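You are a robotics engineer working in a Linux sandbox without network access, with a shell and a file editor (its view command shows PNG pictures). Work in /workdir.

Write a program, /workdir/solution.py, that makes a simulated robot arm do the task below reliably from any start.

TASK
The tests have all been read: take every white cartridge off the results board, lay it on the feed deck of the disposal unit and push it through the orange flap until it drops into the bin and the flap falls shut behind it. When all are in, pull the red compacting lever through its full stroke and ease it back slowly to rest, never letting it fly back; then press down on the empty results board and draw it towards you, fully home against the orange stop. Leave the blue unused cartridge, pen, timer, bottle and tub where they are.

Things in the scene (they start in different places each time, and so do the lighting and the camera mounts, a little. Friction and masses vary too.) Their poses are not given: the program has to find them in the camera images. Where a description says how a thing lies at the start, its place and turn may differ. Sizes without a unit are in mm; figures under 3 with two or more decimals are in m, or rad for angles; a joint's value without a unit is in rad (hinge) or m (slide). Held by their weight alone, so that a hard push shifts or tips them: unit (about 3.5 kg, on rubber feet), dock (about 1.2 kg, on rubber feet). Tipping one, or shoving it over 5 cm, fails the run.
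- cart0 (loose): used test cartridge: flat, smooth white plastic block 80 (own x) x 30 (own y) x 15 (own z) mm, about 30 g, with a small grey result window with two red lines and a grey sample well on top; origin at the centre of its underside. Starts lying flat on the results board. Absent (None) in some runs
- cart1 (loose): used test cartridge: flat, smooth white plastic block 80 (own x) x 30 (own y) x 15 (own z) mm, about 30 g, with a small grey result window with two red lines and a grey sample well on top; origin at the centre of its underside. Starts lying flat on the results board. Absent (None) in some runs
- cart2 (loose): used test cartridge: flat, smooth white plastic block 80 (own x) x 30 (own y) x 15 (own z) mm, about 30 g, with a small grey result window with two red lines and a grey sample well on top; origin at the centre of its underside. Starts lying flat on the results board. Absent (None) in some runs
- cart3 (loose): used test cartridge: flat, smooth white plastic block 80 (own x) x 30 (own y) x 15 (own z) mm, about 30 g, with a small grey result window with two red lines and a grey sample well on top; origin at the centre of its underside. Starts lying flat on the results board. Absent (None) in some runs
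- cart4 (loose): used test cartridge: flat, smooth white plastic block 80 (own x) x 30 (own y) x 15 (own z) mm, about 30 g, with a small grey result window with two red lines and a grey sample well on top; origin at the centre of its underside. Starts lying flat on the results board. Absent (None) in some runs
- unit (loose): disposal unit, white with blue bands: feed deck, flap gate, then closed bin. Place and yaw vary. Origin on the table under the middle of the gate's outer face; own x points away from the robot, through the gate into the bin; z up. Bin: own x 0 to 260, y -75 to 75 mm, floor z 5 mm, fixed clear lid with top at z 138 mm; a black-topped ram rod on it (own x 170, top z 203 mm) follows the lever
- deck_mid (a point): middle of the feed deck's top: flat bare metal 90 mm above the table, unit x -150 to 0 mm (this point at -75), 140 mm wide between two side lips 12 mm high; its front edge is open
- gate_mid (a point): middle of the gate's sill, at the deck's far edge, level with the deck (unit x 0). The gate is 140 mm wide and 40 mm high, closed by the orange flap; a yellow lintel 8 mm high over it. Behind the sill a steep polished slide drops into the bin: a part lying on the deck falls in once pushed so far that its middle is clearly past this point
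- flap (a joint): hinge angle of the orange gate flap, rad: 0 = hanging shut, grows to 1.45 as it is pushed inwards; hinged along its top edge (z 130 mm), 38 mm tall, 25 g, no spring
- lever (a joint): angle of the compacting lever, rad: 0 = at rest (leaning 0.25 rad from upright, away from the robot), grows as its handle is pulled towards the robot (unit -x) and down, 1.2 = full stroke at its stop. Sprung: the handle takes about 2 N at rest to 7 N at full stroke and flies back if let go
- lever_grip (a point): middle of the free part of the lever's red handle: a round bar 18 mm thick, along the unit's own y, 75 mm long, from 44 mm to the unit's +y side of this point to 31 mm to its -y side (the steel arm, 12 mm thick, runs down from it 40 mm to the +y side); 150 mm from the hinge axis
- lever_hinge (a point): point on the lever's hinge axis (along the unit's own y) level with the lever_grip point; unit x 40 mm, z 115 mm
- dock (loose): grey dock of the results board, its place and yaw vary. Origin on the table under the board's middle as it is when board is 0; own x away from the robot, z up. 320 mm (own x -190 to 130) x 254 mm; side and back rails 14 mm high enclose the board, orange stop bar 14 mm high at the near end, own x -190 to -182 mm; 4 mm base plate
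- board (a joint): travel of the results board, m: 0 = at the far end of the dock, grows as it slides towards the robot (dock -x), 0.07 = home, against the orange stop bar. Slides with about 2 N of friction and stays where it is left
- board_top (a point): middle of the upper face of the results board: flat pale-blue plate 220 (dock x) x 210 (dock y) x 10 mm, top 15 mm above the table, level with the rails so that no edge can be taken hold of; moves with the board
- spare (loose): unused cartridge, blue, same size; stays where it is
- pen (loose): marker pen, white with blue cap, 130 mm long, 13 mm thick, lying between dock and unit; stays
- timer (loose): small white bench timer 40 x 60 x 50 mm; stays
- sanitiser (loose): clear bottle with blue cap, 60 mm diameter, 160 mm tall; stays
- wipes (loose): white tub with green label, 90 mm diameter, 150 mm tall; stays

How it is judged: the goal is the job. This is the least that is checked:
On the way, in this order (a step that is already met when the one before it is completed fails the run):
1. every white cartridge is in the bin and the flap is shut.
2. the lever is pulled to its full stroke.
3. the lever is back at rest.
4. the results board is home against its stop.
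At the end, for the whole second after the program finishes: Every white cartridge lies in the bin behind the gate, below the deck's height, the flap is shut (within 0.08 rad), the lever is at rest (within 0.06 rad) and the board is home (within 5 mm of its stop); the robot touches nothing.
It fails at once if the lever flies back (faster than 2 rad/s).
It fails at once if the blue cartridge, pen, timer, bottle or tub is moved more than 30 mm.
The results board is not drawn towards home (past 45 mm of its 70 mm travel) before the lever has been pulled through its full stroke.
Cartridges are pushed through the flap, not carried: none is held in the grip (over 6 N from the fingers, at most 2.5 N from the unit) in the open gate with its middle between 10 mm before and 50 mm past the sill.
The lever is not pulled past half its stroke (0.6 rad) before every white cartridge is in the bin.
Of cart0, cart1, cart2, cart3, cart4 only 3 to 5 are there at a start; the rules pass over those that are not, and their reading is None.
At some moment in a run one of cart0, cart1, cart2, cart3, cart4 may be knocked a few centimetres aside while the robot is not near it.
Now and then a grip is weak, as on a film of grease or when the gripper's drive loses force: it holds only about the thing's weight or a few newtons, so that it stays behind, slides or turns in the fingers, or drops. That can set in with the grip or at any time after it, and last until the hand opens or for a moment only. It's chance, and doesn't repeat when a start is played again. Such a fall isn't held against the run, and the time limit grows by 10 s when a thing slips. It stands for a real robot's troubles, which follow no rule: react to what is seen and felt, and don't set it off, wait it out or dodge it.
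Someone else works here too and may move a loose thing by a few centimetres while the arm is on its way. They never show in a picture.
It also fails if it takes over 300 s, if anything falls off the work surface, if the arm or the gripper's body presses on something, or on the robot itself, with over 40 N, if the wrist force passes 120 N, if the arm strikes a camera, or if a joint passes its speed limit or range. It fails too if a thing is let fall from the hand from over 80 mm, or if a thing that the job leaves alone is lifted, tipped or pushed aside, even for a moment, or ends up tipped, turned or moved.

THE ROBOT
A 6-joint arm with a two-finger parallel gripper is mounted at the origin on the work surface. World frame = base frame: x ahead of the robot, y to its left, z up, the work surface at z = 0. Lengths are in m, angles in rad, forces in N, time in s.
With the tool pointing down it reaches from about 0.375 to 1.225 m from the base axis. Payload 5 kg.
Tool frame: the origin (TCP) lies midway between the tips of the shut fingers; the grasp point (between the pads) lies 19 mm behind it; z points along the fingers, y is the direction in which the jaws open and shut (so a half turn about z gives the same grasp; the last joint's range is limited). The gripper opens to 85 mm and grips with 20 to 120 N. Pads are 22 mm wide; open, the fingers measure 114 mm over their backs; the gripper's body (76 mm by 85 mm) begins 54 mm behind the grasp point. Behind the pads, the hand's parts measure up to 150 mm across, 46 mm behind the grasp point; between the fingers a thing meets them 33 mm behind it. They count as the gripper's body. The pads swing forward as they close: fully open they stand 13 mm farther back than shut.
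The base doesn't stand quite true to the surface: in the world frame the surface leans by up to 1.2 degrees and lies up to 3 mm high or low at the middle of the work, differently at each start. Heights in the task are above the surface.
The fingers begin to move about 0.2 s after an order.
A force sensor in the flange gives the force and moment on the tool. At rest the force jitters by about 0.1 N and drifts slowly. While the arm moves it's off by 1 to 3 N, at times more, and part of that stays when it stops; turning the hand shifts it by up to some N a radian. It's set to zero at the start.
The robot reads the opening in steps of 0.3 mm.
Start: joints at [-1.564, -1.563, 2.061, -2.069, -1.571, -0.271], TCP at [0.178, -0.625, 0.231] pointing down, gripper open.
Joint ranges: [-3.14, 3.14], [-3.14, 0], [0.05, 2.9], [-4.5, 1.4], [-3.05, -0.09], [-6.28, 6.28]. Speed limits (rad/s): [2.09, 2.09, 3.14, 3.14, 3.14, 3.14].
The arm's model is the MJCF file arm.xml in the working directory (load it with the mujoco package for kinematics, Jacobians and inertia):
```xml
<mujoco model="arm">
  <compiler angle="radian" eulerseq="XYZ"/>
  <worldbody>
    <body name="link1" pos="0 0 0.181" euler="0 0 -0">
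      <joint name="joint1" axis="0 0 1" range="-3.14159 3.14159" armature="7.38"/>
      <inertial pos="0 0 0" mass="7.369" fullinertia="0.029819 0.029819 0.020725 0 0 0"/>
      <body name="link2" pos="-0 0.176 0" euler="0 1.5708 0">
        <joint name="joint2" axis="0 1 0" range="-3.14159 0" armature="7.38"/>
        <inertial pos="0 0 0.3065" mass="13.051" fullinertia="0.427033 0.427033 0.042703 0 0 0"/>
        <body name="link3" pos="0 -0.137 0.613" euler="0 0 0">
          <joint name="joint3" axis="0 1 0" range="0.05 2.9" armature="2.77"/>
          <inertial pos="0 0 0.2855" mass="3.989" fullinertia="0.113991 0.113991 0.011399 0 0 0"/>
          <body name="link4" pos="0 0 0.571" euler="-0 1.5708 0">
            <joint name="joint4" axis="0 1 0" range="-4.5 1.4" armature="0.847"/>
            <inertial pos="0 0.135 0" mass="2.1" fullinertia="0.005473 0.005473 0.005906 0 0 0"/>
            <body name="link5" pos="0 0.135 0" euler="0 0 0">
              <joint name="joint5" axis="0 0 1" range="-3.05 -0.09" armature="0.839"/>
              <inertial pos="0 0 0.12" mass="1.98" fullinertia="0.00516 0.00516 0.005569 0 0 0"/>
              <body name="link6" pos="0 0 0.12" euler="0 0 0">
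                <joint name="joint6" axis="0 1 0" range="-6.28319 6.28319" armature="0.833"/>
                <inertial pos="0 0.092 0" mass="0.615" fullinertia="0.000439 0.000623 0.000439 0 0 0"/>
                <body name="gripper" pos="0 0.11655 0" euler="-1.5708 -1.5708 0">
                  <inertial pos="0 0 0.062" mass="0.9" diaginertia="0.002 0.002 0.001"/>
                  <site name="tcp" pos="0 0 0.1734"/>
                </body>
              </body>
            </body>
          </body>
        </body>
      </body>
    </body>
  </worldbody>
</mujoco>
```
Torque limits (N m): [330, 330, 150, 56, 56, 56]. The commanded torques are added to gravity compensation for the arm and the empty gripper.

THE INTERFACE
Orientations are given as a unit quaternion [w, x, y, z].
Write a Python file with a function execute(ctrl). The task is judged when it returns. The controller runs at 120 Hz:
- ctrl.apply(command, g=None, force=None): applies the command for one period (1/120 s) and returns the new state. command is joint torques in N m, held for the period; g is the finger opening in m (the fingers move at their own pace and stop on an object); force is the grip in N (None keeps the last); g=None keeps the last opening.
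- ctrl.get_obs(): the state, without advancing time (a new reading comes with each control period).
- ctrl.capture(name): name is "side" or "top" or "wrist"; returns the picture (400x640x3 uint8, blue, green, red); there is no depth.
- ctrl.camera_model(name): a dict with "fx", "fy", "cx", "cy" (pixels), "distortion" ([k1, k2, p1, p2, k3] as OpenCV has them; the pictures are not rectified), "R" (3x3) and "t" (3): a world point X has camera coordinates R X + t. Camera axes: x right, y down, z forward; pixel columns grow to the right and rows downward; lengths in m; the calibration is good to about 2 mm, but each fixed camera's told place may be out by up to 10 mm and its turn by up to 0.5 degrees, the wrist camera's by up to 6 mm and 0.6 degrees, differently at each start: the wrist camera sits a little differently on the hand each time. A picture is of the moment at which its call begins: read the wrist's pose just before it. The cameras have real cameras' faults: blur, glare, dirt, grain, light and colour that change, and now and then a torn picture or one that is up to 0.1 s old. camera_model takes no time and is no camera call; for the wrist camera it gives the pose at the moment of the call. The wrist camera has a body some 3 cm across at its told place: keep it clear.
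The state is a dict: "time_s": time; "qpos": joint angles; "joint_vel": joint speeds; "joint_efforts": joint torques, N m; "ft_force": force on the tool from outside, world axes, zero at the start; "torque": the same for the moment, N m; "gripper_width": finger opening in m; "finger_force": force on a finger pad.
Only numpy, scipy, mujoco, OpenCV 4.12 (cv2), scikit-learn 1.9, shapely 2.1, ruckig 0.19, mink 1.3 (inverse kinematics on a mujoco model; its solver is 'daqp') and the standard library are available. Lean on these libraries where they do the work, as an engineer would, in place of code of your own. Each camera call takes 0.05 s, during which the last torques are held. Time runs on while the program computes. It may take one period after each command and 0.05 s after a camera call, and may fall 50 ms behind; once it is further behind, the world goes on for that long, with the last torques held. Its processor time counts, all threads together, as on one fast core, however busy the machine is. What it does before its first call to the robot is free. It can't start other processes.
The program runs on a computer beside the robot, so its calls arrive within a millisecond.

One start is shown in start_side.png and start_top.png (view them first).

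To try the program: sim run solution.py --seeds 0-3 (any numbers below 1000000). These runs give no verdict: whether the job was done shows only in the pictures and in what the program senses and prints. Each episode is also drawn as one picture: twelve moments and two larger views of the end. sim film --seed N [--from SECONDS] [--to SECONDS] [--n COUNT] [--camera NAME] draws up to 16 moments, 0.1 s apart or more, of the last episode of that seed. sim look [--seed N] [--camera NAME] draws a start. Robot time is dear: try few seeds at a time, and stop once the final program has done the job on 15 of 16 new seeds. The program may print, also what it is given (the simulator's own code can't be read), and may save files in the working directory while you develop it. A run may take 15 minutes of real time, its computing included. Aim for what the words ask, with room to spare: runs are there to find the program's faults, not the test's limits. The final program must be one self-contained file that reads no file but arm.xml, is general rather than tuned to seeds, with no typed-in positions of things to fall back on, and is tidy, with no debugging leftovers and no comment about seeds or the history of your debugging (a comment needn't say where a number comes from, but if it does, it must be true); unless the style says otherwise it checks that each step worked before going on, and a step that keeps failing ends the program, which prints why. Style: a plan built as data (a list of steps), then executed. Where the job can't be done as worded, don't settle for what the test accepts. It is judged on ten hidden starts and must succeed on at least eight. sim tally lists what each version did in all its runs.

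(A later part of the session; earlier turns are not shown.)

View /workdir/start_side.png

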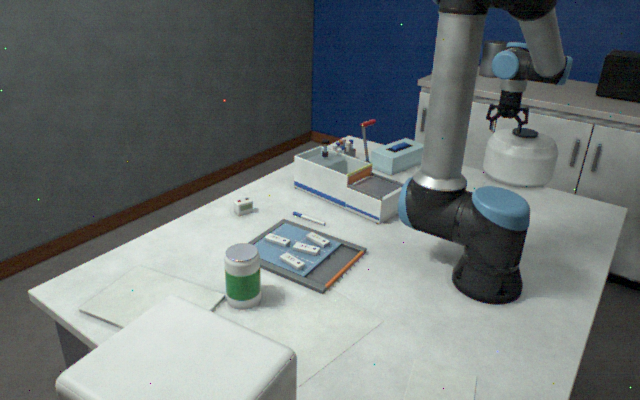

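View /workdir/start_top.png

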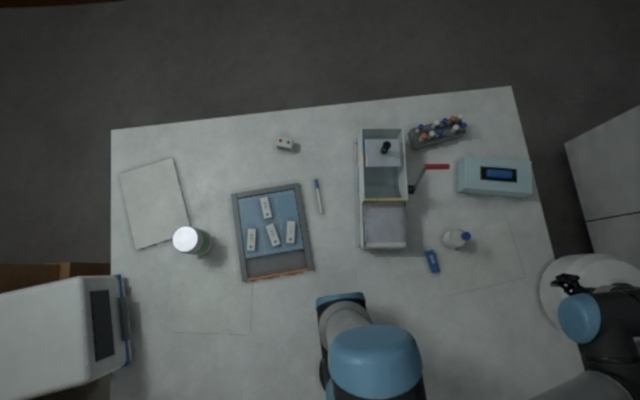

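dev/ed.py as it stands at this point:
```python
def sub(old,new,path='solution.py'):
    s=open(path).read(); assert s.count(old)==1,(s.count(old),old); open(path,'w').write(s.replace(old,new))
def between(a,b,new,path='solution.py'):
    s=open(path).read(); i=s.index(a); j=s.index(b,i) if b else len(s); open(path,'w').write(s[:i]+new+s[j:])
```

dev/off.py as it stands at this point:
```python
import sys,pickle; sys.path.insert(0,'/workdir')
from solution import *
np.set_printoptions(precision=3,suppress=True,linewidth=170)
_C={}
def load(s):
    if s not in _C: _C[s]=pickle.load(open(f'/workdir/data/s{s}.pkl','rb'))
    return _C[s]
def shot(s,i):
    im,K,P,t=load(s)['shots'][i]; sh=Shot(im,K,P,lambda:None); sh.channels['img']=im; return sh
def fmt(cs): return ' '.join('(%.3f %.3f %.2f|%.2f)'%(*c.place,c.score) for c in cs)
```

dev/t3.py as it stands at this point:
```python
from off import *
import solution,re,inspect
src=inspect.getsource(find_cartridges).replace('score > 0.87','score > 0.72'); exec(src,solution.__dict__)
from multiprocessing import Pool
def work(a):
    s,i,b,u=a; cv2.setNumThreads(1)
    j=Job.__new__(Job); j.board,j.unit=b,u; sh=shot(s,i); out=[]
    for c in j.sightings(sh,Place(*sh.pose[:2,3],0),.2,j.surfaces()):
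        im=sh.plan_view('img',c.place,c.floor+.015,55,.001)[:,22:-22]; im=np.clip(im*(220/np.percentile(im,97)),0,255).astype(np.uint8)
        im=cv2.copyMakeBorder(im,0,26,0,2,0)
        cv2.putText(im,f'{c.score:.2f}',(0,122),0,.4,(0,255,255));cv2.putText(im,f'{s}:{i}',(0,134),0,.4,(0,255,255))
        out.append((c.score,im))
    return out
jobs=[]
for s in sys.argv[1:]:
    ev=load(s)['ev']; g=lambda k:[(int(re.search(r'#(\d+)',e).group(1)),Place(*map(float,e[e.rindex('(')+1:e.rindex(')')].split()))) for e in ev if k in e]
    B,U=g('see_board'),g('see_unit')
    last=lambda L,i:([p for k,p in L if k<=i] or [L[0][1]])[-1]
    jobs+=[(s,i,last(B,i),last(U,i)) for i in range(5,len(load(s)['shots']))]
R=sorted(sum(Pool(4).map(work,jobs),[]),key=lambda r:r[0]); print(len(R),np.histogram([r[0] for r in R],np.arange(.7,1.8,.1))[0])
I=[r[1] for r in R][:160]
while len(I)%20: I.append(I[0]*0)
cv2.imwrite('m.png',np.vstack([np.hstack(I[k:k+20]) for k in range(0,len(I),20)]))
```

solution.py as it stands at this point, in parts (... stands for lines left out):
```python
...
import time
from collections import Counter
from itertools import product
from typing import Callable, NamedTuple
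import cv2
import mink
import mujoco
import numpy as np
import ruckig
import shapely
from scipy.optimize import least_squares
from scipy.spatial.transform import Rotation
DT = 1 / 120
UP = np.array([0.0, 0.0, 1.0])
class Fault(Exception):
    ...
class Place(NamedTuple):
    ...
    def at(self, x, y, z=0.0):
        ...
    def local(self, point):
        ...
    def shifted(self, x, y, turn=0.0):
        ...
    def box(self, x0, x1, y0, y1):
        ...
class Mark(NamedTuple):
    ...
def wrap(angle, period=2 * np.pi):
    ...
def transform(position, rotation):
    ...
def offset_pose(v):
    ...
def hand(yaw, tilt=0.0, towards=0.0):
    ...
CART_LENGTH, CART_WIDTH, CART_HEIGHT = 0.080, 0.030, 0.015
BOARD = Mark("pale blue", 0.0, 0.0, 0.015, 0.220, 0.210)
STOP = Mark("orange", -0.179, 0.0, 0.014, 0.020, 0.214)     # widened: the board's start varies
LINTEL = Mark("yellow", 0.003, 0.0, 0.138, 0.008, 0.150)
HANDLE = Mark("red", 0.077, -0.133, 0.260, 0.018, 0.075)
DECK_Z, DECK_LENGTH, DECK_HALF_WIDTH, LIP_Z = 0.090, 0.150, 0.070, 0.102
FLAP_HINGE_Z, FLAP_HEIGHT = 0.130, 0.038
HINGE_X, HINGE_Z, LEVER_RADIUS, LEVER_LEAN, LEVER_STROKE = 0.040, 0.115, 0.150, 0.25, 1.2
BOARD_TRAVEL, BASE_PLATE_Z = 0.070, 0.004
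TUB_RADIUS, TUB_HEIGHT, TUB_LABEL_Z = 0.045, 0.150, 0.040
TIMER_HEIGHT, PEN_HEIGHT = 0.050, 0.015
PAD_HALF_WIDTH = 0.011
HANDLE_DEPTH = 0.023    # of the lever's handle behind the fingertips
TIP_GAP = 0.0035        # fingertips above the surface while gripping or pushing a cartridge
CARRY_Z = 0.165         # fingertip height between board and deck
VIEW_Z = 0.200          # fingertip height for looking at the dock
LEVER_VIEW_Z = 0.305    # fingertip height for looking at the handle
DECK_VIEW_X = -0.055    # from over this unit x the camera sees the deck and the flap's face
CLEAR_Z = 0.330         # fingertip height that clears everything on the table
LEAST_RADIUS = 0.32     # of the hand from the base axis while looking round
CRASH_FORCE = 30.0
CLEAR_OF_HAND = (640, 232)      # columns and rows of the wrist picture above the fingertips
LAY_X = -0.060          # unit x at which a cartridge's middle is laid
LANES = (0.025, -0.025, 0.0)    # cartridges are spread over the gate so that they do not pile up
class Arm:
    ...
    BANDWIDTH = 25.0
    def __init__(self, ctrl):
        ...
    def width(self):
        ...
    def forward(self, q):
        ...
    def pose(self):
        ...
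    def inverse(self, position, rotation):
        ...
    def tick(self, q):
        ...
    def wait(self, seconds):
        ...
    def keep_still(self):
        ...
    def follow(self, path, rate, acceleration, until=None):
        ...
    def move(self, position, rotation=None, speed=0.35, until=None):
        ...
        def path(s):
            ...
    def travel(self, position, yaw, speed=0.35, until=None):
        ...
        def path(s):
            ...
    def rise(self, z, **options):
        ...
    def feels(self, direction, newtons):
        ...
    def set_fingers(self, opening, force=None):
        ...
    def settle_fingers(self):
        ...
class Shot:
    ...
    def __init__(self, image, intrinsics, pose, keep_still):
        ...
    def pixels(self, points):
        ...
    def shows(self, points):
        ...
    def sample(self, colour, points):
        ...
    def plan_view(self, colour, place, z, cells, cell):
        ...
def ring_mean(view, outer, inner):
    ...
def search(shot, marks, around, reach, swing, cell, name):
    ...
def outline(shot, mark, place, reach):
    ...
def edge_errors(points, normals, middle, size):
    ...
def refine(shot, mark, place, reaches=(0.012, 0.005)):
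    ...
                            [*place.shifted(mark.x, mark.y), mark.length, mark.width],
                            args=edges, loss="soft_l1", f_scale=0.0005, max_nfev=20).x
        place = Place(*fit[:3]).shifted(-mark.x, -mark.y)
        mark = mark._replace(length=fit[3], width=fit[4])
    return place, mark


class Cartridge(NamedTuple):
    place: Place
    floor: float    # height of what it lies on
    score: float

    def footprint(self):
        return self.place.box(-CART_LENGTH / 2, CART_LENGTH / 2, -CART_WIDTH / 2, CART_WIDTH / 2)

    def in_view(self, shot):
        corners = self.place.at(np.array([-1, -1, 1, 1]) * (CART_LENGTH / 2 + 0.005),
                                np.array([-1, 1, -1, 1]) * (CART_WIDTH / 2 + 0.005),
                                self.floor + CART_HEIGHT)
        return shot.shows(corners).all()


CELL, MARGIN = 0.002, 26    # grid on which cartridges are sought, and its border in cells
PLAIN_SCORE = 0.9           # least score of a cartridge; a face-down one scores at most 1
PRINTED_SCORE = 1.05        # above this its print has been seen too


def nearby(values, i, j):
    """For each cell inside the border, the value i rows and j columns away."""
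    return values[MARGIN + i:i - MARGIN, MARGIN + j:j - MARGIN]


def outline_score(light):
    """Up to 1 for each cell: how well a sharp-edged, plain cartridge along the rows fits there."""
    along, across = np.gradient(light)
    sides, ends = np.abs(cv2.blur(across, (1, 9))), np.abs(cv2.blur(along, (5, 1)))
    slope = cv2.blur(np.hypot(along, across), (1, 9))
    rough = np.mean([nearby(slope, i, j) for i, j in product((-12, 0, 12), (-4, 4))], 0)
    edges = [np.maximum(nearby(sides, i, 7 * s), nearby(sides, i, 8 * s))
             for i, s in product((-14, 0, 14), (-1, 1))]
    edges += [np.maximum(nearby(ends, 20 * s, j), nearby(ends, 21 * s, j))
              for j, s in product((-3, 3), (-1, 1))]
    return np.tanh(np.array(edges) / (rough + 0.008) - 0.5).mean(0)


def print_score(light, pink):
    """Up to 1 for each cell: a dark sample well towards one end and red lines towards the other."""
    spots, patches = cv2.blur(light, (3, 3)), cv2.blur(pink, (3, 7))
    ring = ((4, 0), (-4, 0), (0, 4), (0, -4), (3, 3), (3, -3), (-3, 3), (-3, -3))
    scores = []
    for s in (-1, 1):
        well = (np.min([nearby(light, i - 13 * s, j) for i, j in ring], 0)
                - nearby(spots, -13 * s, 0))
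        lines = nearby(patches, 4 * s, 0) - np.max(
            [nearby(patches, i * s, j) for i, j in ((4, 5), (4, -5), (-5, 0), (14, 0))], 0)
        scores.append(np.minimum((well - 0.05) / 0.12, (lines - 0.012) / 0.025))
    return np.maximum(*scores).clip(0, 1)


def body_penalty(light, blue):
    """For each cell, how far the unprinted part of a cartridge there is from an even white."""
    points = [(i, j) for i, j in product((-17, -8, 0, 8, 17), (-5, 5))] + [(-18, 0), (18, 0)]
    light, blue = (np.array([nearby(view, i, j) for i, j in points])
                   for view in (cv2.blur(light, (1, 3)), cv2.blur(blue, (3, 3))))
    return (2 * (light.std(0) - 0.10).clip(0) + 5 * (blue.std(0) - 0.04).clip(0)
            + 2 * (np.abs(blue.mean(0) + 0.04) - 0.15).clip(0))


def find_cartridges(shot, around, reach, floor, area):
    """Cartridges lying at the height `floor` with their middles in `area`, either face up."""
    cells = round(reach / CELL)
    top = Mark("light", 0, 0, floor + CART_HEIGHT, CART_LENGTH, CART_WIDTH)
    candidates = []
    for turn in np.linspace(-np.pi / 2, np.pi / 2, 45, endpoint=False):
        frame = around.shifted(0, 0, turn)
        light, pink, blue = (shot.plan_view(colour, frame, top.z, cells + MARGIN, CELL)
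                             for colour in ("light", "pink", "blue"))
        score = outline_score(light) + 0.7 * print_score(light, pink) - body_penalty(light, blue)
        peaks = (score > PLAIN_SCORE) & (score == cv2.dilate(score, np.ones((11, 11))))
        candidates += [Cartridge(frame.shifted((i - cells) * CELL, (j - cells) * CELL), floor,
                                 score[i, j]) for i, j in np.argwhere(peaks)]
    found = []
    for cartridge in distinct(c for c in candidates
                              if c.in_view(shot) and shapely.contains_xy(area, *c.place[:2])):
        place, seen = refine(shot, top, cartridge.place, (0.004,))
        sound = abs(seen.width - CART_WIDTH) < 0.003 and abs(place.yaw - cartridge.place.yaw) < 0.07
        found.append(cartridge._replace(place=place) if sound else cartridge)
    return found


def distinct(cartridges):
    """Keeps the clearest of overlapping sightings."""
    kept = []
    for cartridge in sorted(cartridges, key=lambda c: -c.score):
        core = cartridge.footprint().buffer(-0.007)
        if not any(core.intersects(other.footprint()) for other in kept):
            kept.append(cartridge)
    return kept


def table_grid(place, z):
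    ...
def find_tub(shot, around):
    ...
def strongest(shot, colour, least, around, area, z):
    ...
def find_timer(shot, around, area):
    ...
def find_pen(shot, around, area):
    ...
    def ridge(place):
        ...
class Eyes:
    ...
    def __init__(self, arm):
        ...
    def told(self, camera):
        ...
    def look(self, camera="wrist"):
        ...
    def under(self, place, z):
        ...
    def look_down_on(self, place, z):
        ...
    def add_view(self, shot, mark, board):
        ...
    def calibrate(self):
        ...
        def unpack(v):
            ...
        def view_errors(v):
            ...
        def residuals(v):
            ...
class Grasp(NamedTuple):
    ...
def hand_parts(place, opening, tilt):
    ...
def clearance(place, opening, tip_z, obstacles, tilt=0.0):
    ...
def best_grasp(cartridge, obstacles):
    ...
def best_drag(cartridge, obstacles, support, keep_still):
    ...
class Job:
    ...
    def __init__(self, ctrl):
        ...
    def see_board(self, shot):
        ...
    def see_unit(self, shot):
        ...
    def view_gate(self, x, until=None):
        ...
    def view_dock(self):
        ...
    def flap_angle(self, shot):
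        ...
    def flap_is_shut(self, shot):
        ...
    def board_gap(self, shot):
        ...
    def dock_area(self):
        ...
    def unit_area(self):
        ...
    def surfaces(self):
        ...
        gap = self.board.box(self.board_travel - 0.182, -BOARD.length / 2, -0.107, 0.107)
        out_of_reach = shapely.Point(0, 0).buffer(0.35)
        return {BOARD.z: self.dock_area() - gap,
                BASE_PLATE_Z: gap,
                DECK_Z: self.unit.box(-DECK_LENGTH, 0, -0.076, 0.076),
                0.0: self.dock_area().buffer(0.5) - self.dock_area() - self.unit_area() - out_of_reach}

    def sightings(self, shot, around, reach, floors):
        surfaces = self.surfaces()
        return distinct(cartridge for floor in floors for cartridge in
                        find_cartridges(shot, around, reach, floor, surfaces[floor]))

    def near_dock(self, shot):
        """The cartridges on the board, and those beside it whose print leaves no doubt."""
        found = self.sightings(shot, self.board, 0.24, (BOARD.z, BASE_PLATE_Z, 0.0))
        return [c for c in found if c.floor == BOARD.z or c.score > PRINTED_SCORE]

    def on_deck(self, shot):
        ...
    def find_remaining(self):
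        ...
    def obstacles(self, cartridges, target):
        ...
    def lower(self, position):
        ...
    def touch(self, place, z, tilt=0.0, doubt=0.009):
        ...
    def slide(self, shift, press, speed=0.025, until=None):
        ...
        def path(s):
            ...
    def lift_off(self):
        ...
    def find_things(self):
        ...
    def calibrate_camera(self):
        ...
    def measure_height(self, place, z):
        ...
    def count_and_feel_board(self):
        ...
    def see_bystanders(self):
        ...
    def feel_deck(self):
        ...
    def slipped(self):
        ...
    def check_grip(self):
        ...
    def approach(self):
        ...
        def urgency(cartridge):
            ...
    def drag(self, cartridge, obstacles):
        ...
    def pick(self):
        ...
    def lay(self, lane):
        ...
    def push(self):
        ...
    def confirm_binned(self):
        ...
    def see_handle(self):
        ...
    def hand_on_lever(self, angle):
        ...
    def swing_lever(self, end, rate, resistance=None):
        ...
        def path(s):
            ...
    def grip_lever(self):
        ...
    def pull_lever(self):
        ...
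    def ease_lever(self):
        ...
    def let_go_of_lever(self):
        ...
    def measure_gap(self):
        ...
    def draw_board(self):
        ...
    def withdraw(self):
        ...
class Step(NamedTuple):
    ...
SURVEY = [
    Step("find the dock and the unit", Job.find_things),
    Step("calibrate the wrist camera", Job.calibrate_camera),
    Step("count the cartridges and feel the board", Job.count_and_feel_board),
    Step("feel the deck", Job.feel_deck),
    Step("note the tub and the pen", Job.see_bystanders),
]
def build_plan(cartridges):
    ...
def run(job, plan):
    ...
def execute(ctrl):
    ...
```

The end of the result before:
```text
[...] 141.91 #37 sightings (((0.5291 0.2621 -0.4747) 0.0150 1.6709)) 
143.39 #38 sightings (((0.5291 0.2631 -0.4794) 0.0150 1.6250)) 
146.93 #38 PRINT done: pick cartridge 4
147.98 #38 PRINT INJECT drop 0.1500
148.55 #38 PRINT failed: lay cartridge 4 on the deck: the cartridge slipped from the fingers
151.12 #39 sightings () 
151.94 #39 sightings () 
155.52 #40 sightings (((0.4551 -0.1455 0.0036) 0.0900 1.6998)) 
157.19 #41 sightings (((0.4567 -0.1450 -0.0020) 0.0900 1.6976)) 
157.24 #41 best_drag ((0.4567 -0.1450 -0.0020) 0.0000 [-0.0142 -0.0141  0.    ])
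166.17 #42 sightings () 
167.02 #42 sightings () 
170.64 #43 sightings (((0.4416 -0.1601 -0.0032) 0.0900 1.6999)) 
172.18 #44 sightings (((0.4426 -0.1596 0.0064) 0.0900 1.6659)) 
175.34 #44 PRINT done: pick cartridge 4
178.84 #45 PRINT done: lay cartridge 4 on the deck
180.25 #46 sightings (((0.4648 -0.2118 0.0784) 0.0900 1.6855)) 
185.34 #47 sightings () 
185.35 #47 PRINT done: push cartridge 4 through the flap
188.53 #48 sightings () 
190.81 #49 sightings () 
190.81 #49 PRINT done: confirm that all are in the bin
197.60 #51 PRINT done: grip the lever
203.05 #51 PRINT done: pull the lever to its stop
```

```bash
cd /workdir; python - <<'E'
import pickle,numpy as np
u=pickle._Unpickler(open('data/k69829.pkl','rb'))
try: u.load()
except Exception as e: print(repr(e))
S=[v for v in u.memo.values() if isinstance(v,tuple) and len(v)==4 and getattr(v[0],'shape',0)==(400,640,3)]
pickle.dump(dict(shots=S,ev=[]),open('data/s9.pkl','wb')); print(len(S))
E
cat > dev/e11.py <<'E'
from ed import *
between('class Cartridge','CELL, MARGIN','''class Cartridge(NamedTuple):
    place: Place
    floor: float    # height of what it lies on
    on_edge: bool   # standing on a narrow side, as it may after a fall
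    score: float

    def top(self):
        width, height = (CART_HEIGHT, CART_WIDTH) if self.on_edge else (CART_WIDTH, CART_HEIGHT)
        return Mark("light", 0, 0, self.floor + height, CART_LENGTH, width)

    def footprint(self):
        half = self.top().width / 2
        return self.place.box(-CART_LENGTH / 2, CART_LENGTH / 2, -half, half)

    def in_view(self, shot):
        rim = shapely.get_coordinates(self.footprint().buffer(0.005, join_style="mitre"))
        return shot.shows(np.insert(rim, 2, self.top().z, axis=1)).all()


''')
between('def outline_score','def print_score','''def outline_score(light, half):
    """Up to 1 for each cell: the fit of a plain, sharp-edged block, `half` cells to each side."""
    along, across = np.gradient(light)
    sides, ends = np.abs(cv2.blur(across, (1, 9))), np.abs(cv2.blur(along, (half - 3 | 1, 1)))
    slope = cv2.blur(np.hypot(along, across), (1, 9))
    rough = np.mean([nearby(slope, i, (half - 4) * s) for i, s in product((-12, 0, 12), (-1, 1))], 0)
    edges = [np.maximum(nearby(sides, i, (half - 1) * s), nearby(sides, i, half * s))
             for i, s in product((-14, 0, 14), (-1, 1))]
    edges += [np.maximum(nearby(ends, 20 * s, j), nearby(ends, 21 * s, j))
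              for j, s in product((1 - half // 2, half // 2 - 1), (-1, 1))]
    return np.tanh(np.array(edges) / (rough + 0.008) - 0.5).mean(0)


''')
sub('(half - 3 | 1, 1)','(half // 2 + 1, 1)')
sub('def body_penalty(light, blue):','def body_penalty(light, blue, half):')
sub('''[(i, j) for i, j in product((-17, -8, 0, 8, 17), (-5, 5))] + [(-18, 0), (18, 0)]''','''[*product((-17, -8, 0, 8, 17), (3 - half, half - 3)), (-18, 0), (18, 0)]''')
between('def find_cartridges','def distinct','''def find_cartridges(shot, around, reach, floor, area, on_edge):
    """Cartridges resting at the height `floor` with their middles in `area`."""
    kind = Cartridge(around, floor, on_edge, 0.0)
    top, cells = kind.top(), round(reach / CELL)
    half = round(top.width / 2 / CELL + 0.1)
    candidates = []
    for turn in np.linspace(-np.pi / 2, np.pi / 2, 45, endpoint=False):
        frame = around.shifted(0, 0, turn)
        light, pink, blue = (shot.plan_view(colour, frame, top.z, cells + MARGIN, CELL)
                             for colour in ("light", "pink", "blue"))
        score = outline_score(light, half) - body_penalty(light, blue, half)
        if not on_edge:
            score += 0.7 * print_score(light, pink)
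        peaks = (score > PLAIN_SCORE) & (score == cv2.dilate(score, np.ones((11, 11))))
        candidates += [kind._replace(place=frame.shifted((i - cells) * CELL, (j - cells) * CELL),
                                     score=score[i, j]) for i, j in np.argwhere(peaks)]
    found = []
    for cartridge in distinct(c for c in candidates
                              if c.in_view(shot) and shapely.contains_xy(area, *c.place[:2])):
        place, seen = refine(shot, top, cartridge.place, (0.004,))
        sound = abs(seen.width - top.width) < 0.003 and abs(place.yaw - cartridge.place.yaw) < 0.07
        found.append(cartridge._replace(place=place) if sound else cartridge)
    return found


''')
sub('''cartridge.footprint().buffer(-0.007)''','''cartridge.footprint().buffer(-0.006)''')
between('''    def sightings''','''    def near_dock''','''    def sightings(self, shot, around, reach, floors, on_edge=False):
        surfaces, found = self.surfaces(), []
        for floor in floors:
            area = surfaces[floor] & shapely.Point(around[:2]).buffer(reach)
            if not area.is_empty:
                middle = Place(*shapely.minimum_bounding_circle(area).centroid.coords[0], around.yaw)
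                found += find_cartridges(shot, middle, shapely.minimum_bounding_radius(area) + CELL,
                                         floor, area, on_edge)
        return distinct(found)

''')
E
python dev/e11.py; cat > dev/t3.py <<'E'
from off import *
import solution,re,inspect
src=inspect.getsource(find_cartridges).replace('score > PLAIN_SCORE','score > 0.76'); exec(src,solution.__dict__)
from multiprocessing import Pool
EDGE=sys.argv[1]=='edge'
def work(a):
    s,i,b,u=a; cv2.setNumThreads(1)
    j=Job.__new__(Job); j.board,j.unit,j.board_travel=b,u,.007; sh=shot(s,i); out=[]
    for c in j.sightings(sh,Place(*sh.pose[:2,3],0),.2,j.surfaces(),EDGE):
        im=sh.plan_view('img',c.place,c.top().z,55,.001)[:,22:-22]; im=np.clip(im*(220/np.percentile(im,97)),0,255).astype(np.uint8)
        im=cv2.copyMakeBorder(im,0,26,0,2,0)
        cv2.putText(im,f'{c.score:.2f}',(0,122),0,.4,(0,255,255));cv2.putText(im,f'{s}:{i}',(0,134),0,.4,(0,255,255))
        out.append((c.score,im))
    return out
jobs=[]
for s in sys.argv[2:]:
    ev=load(s)['ev']; g=lambda k:[(int(re.search(r'#(\d+)',e).group(1)),Place(*map(float,e[e.rindex('(')+1:e.rindex(')')].split()))) for e in ev if k in e]
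    B,U=g('see_board'),g('see_unit')
    if not ev:
        j=Job.__new__(Job); top=shot(s,0); j.board=search(top,[BOARD,STOP],Place(.7,0,0),.5,1.,.005,'d'); j.unit=search(top,[LINTEL,HANDLE],Place(.7,0,0),.5,1.,.005,'u')
        j.see_board(shot(s,5)); j.see_unit(shot(s,7)); B,U=[(0,j.board)],[(0,j.unit)]
    last=lambda L,i:([p for k,p in L if k<=i] or [L[0][1]])[-1]
    jobs+=[(s,i,last(B,i),last(U,i)) for i in range(5,min(45,len(load(s)['shots'])))]
R=sorted(sum(Pool(4).map(work,jobs),[]),key=lambda r:r[0]); print(len(R),np.histogram([r[0] for r in R],np.arange(.7,1.8,.1))[0])
I=[r[1] for r in R]; I=I[-120:] if EDGE else I[:120]
while len(I)%20: I.append(I[0]*0)
cv2.imwrite('m.png',np.vstack([np.hstack(I[k:k+20]) for k in range(0,len(I),20)]))
E
time python dev/t3.py edge 9 10 4 6 7; cp m.png m1.png; python dev/t3.py flat 9 10 4 5 6 7 8
```

View /workdir/m1.png

View /workdir/m.png

```text
EOFError()
87
579 [258 293  28   0   0   0   0   0   0   0]
279 [ 17   7   9   3  15  16  11  13  14 125]

real	0m40.154s
user	2m16.125s
sys	0m1.345s
```

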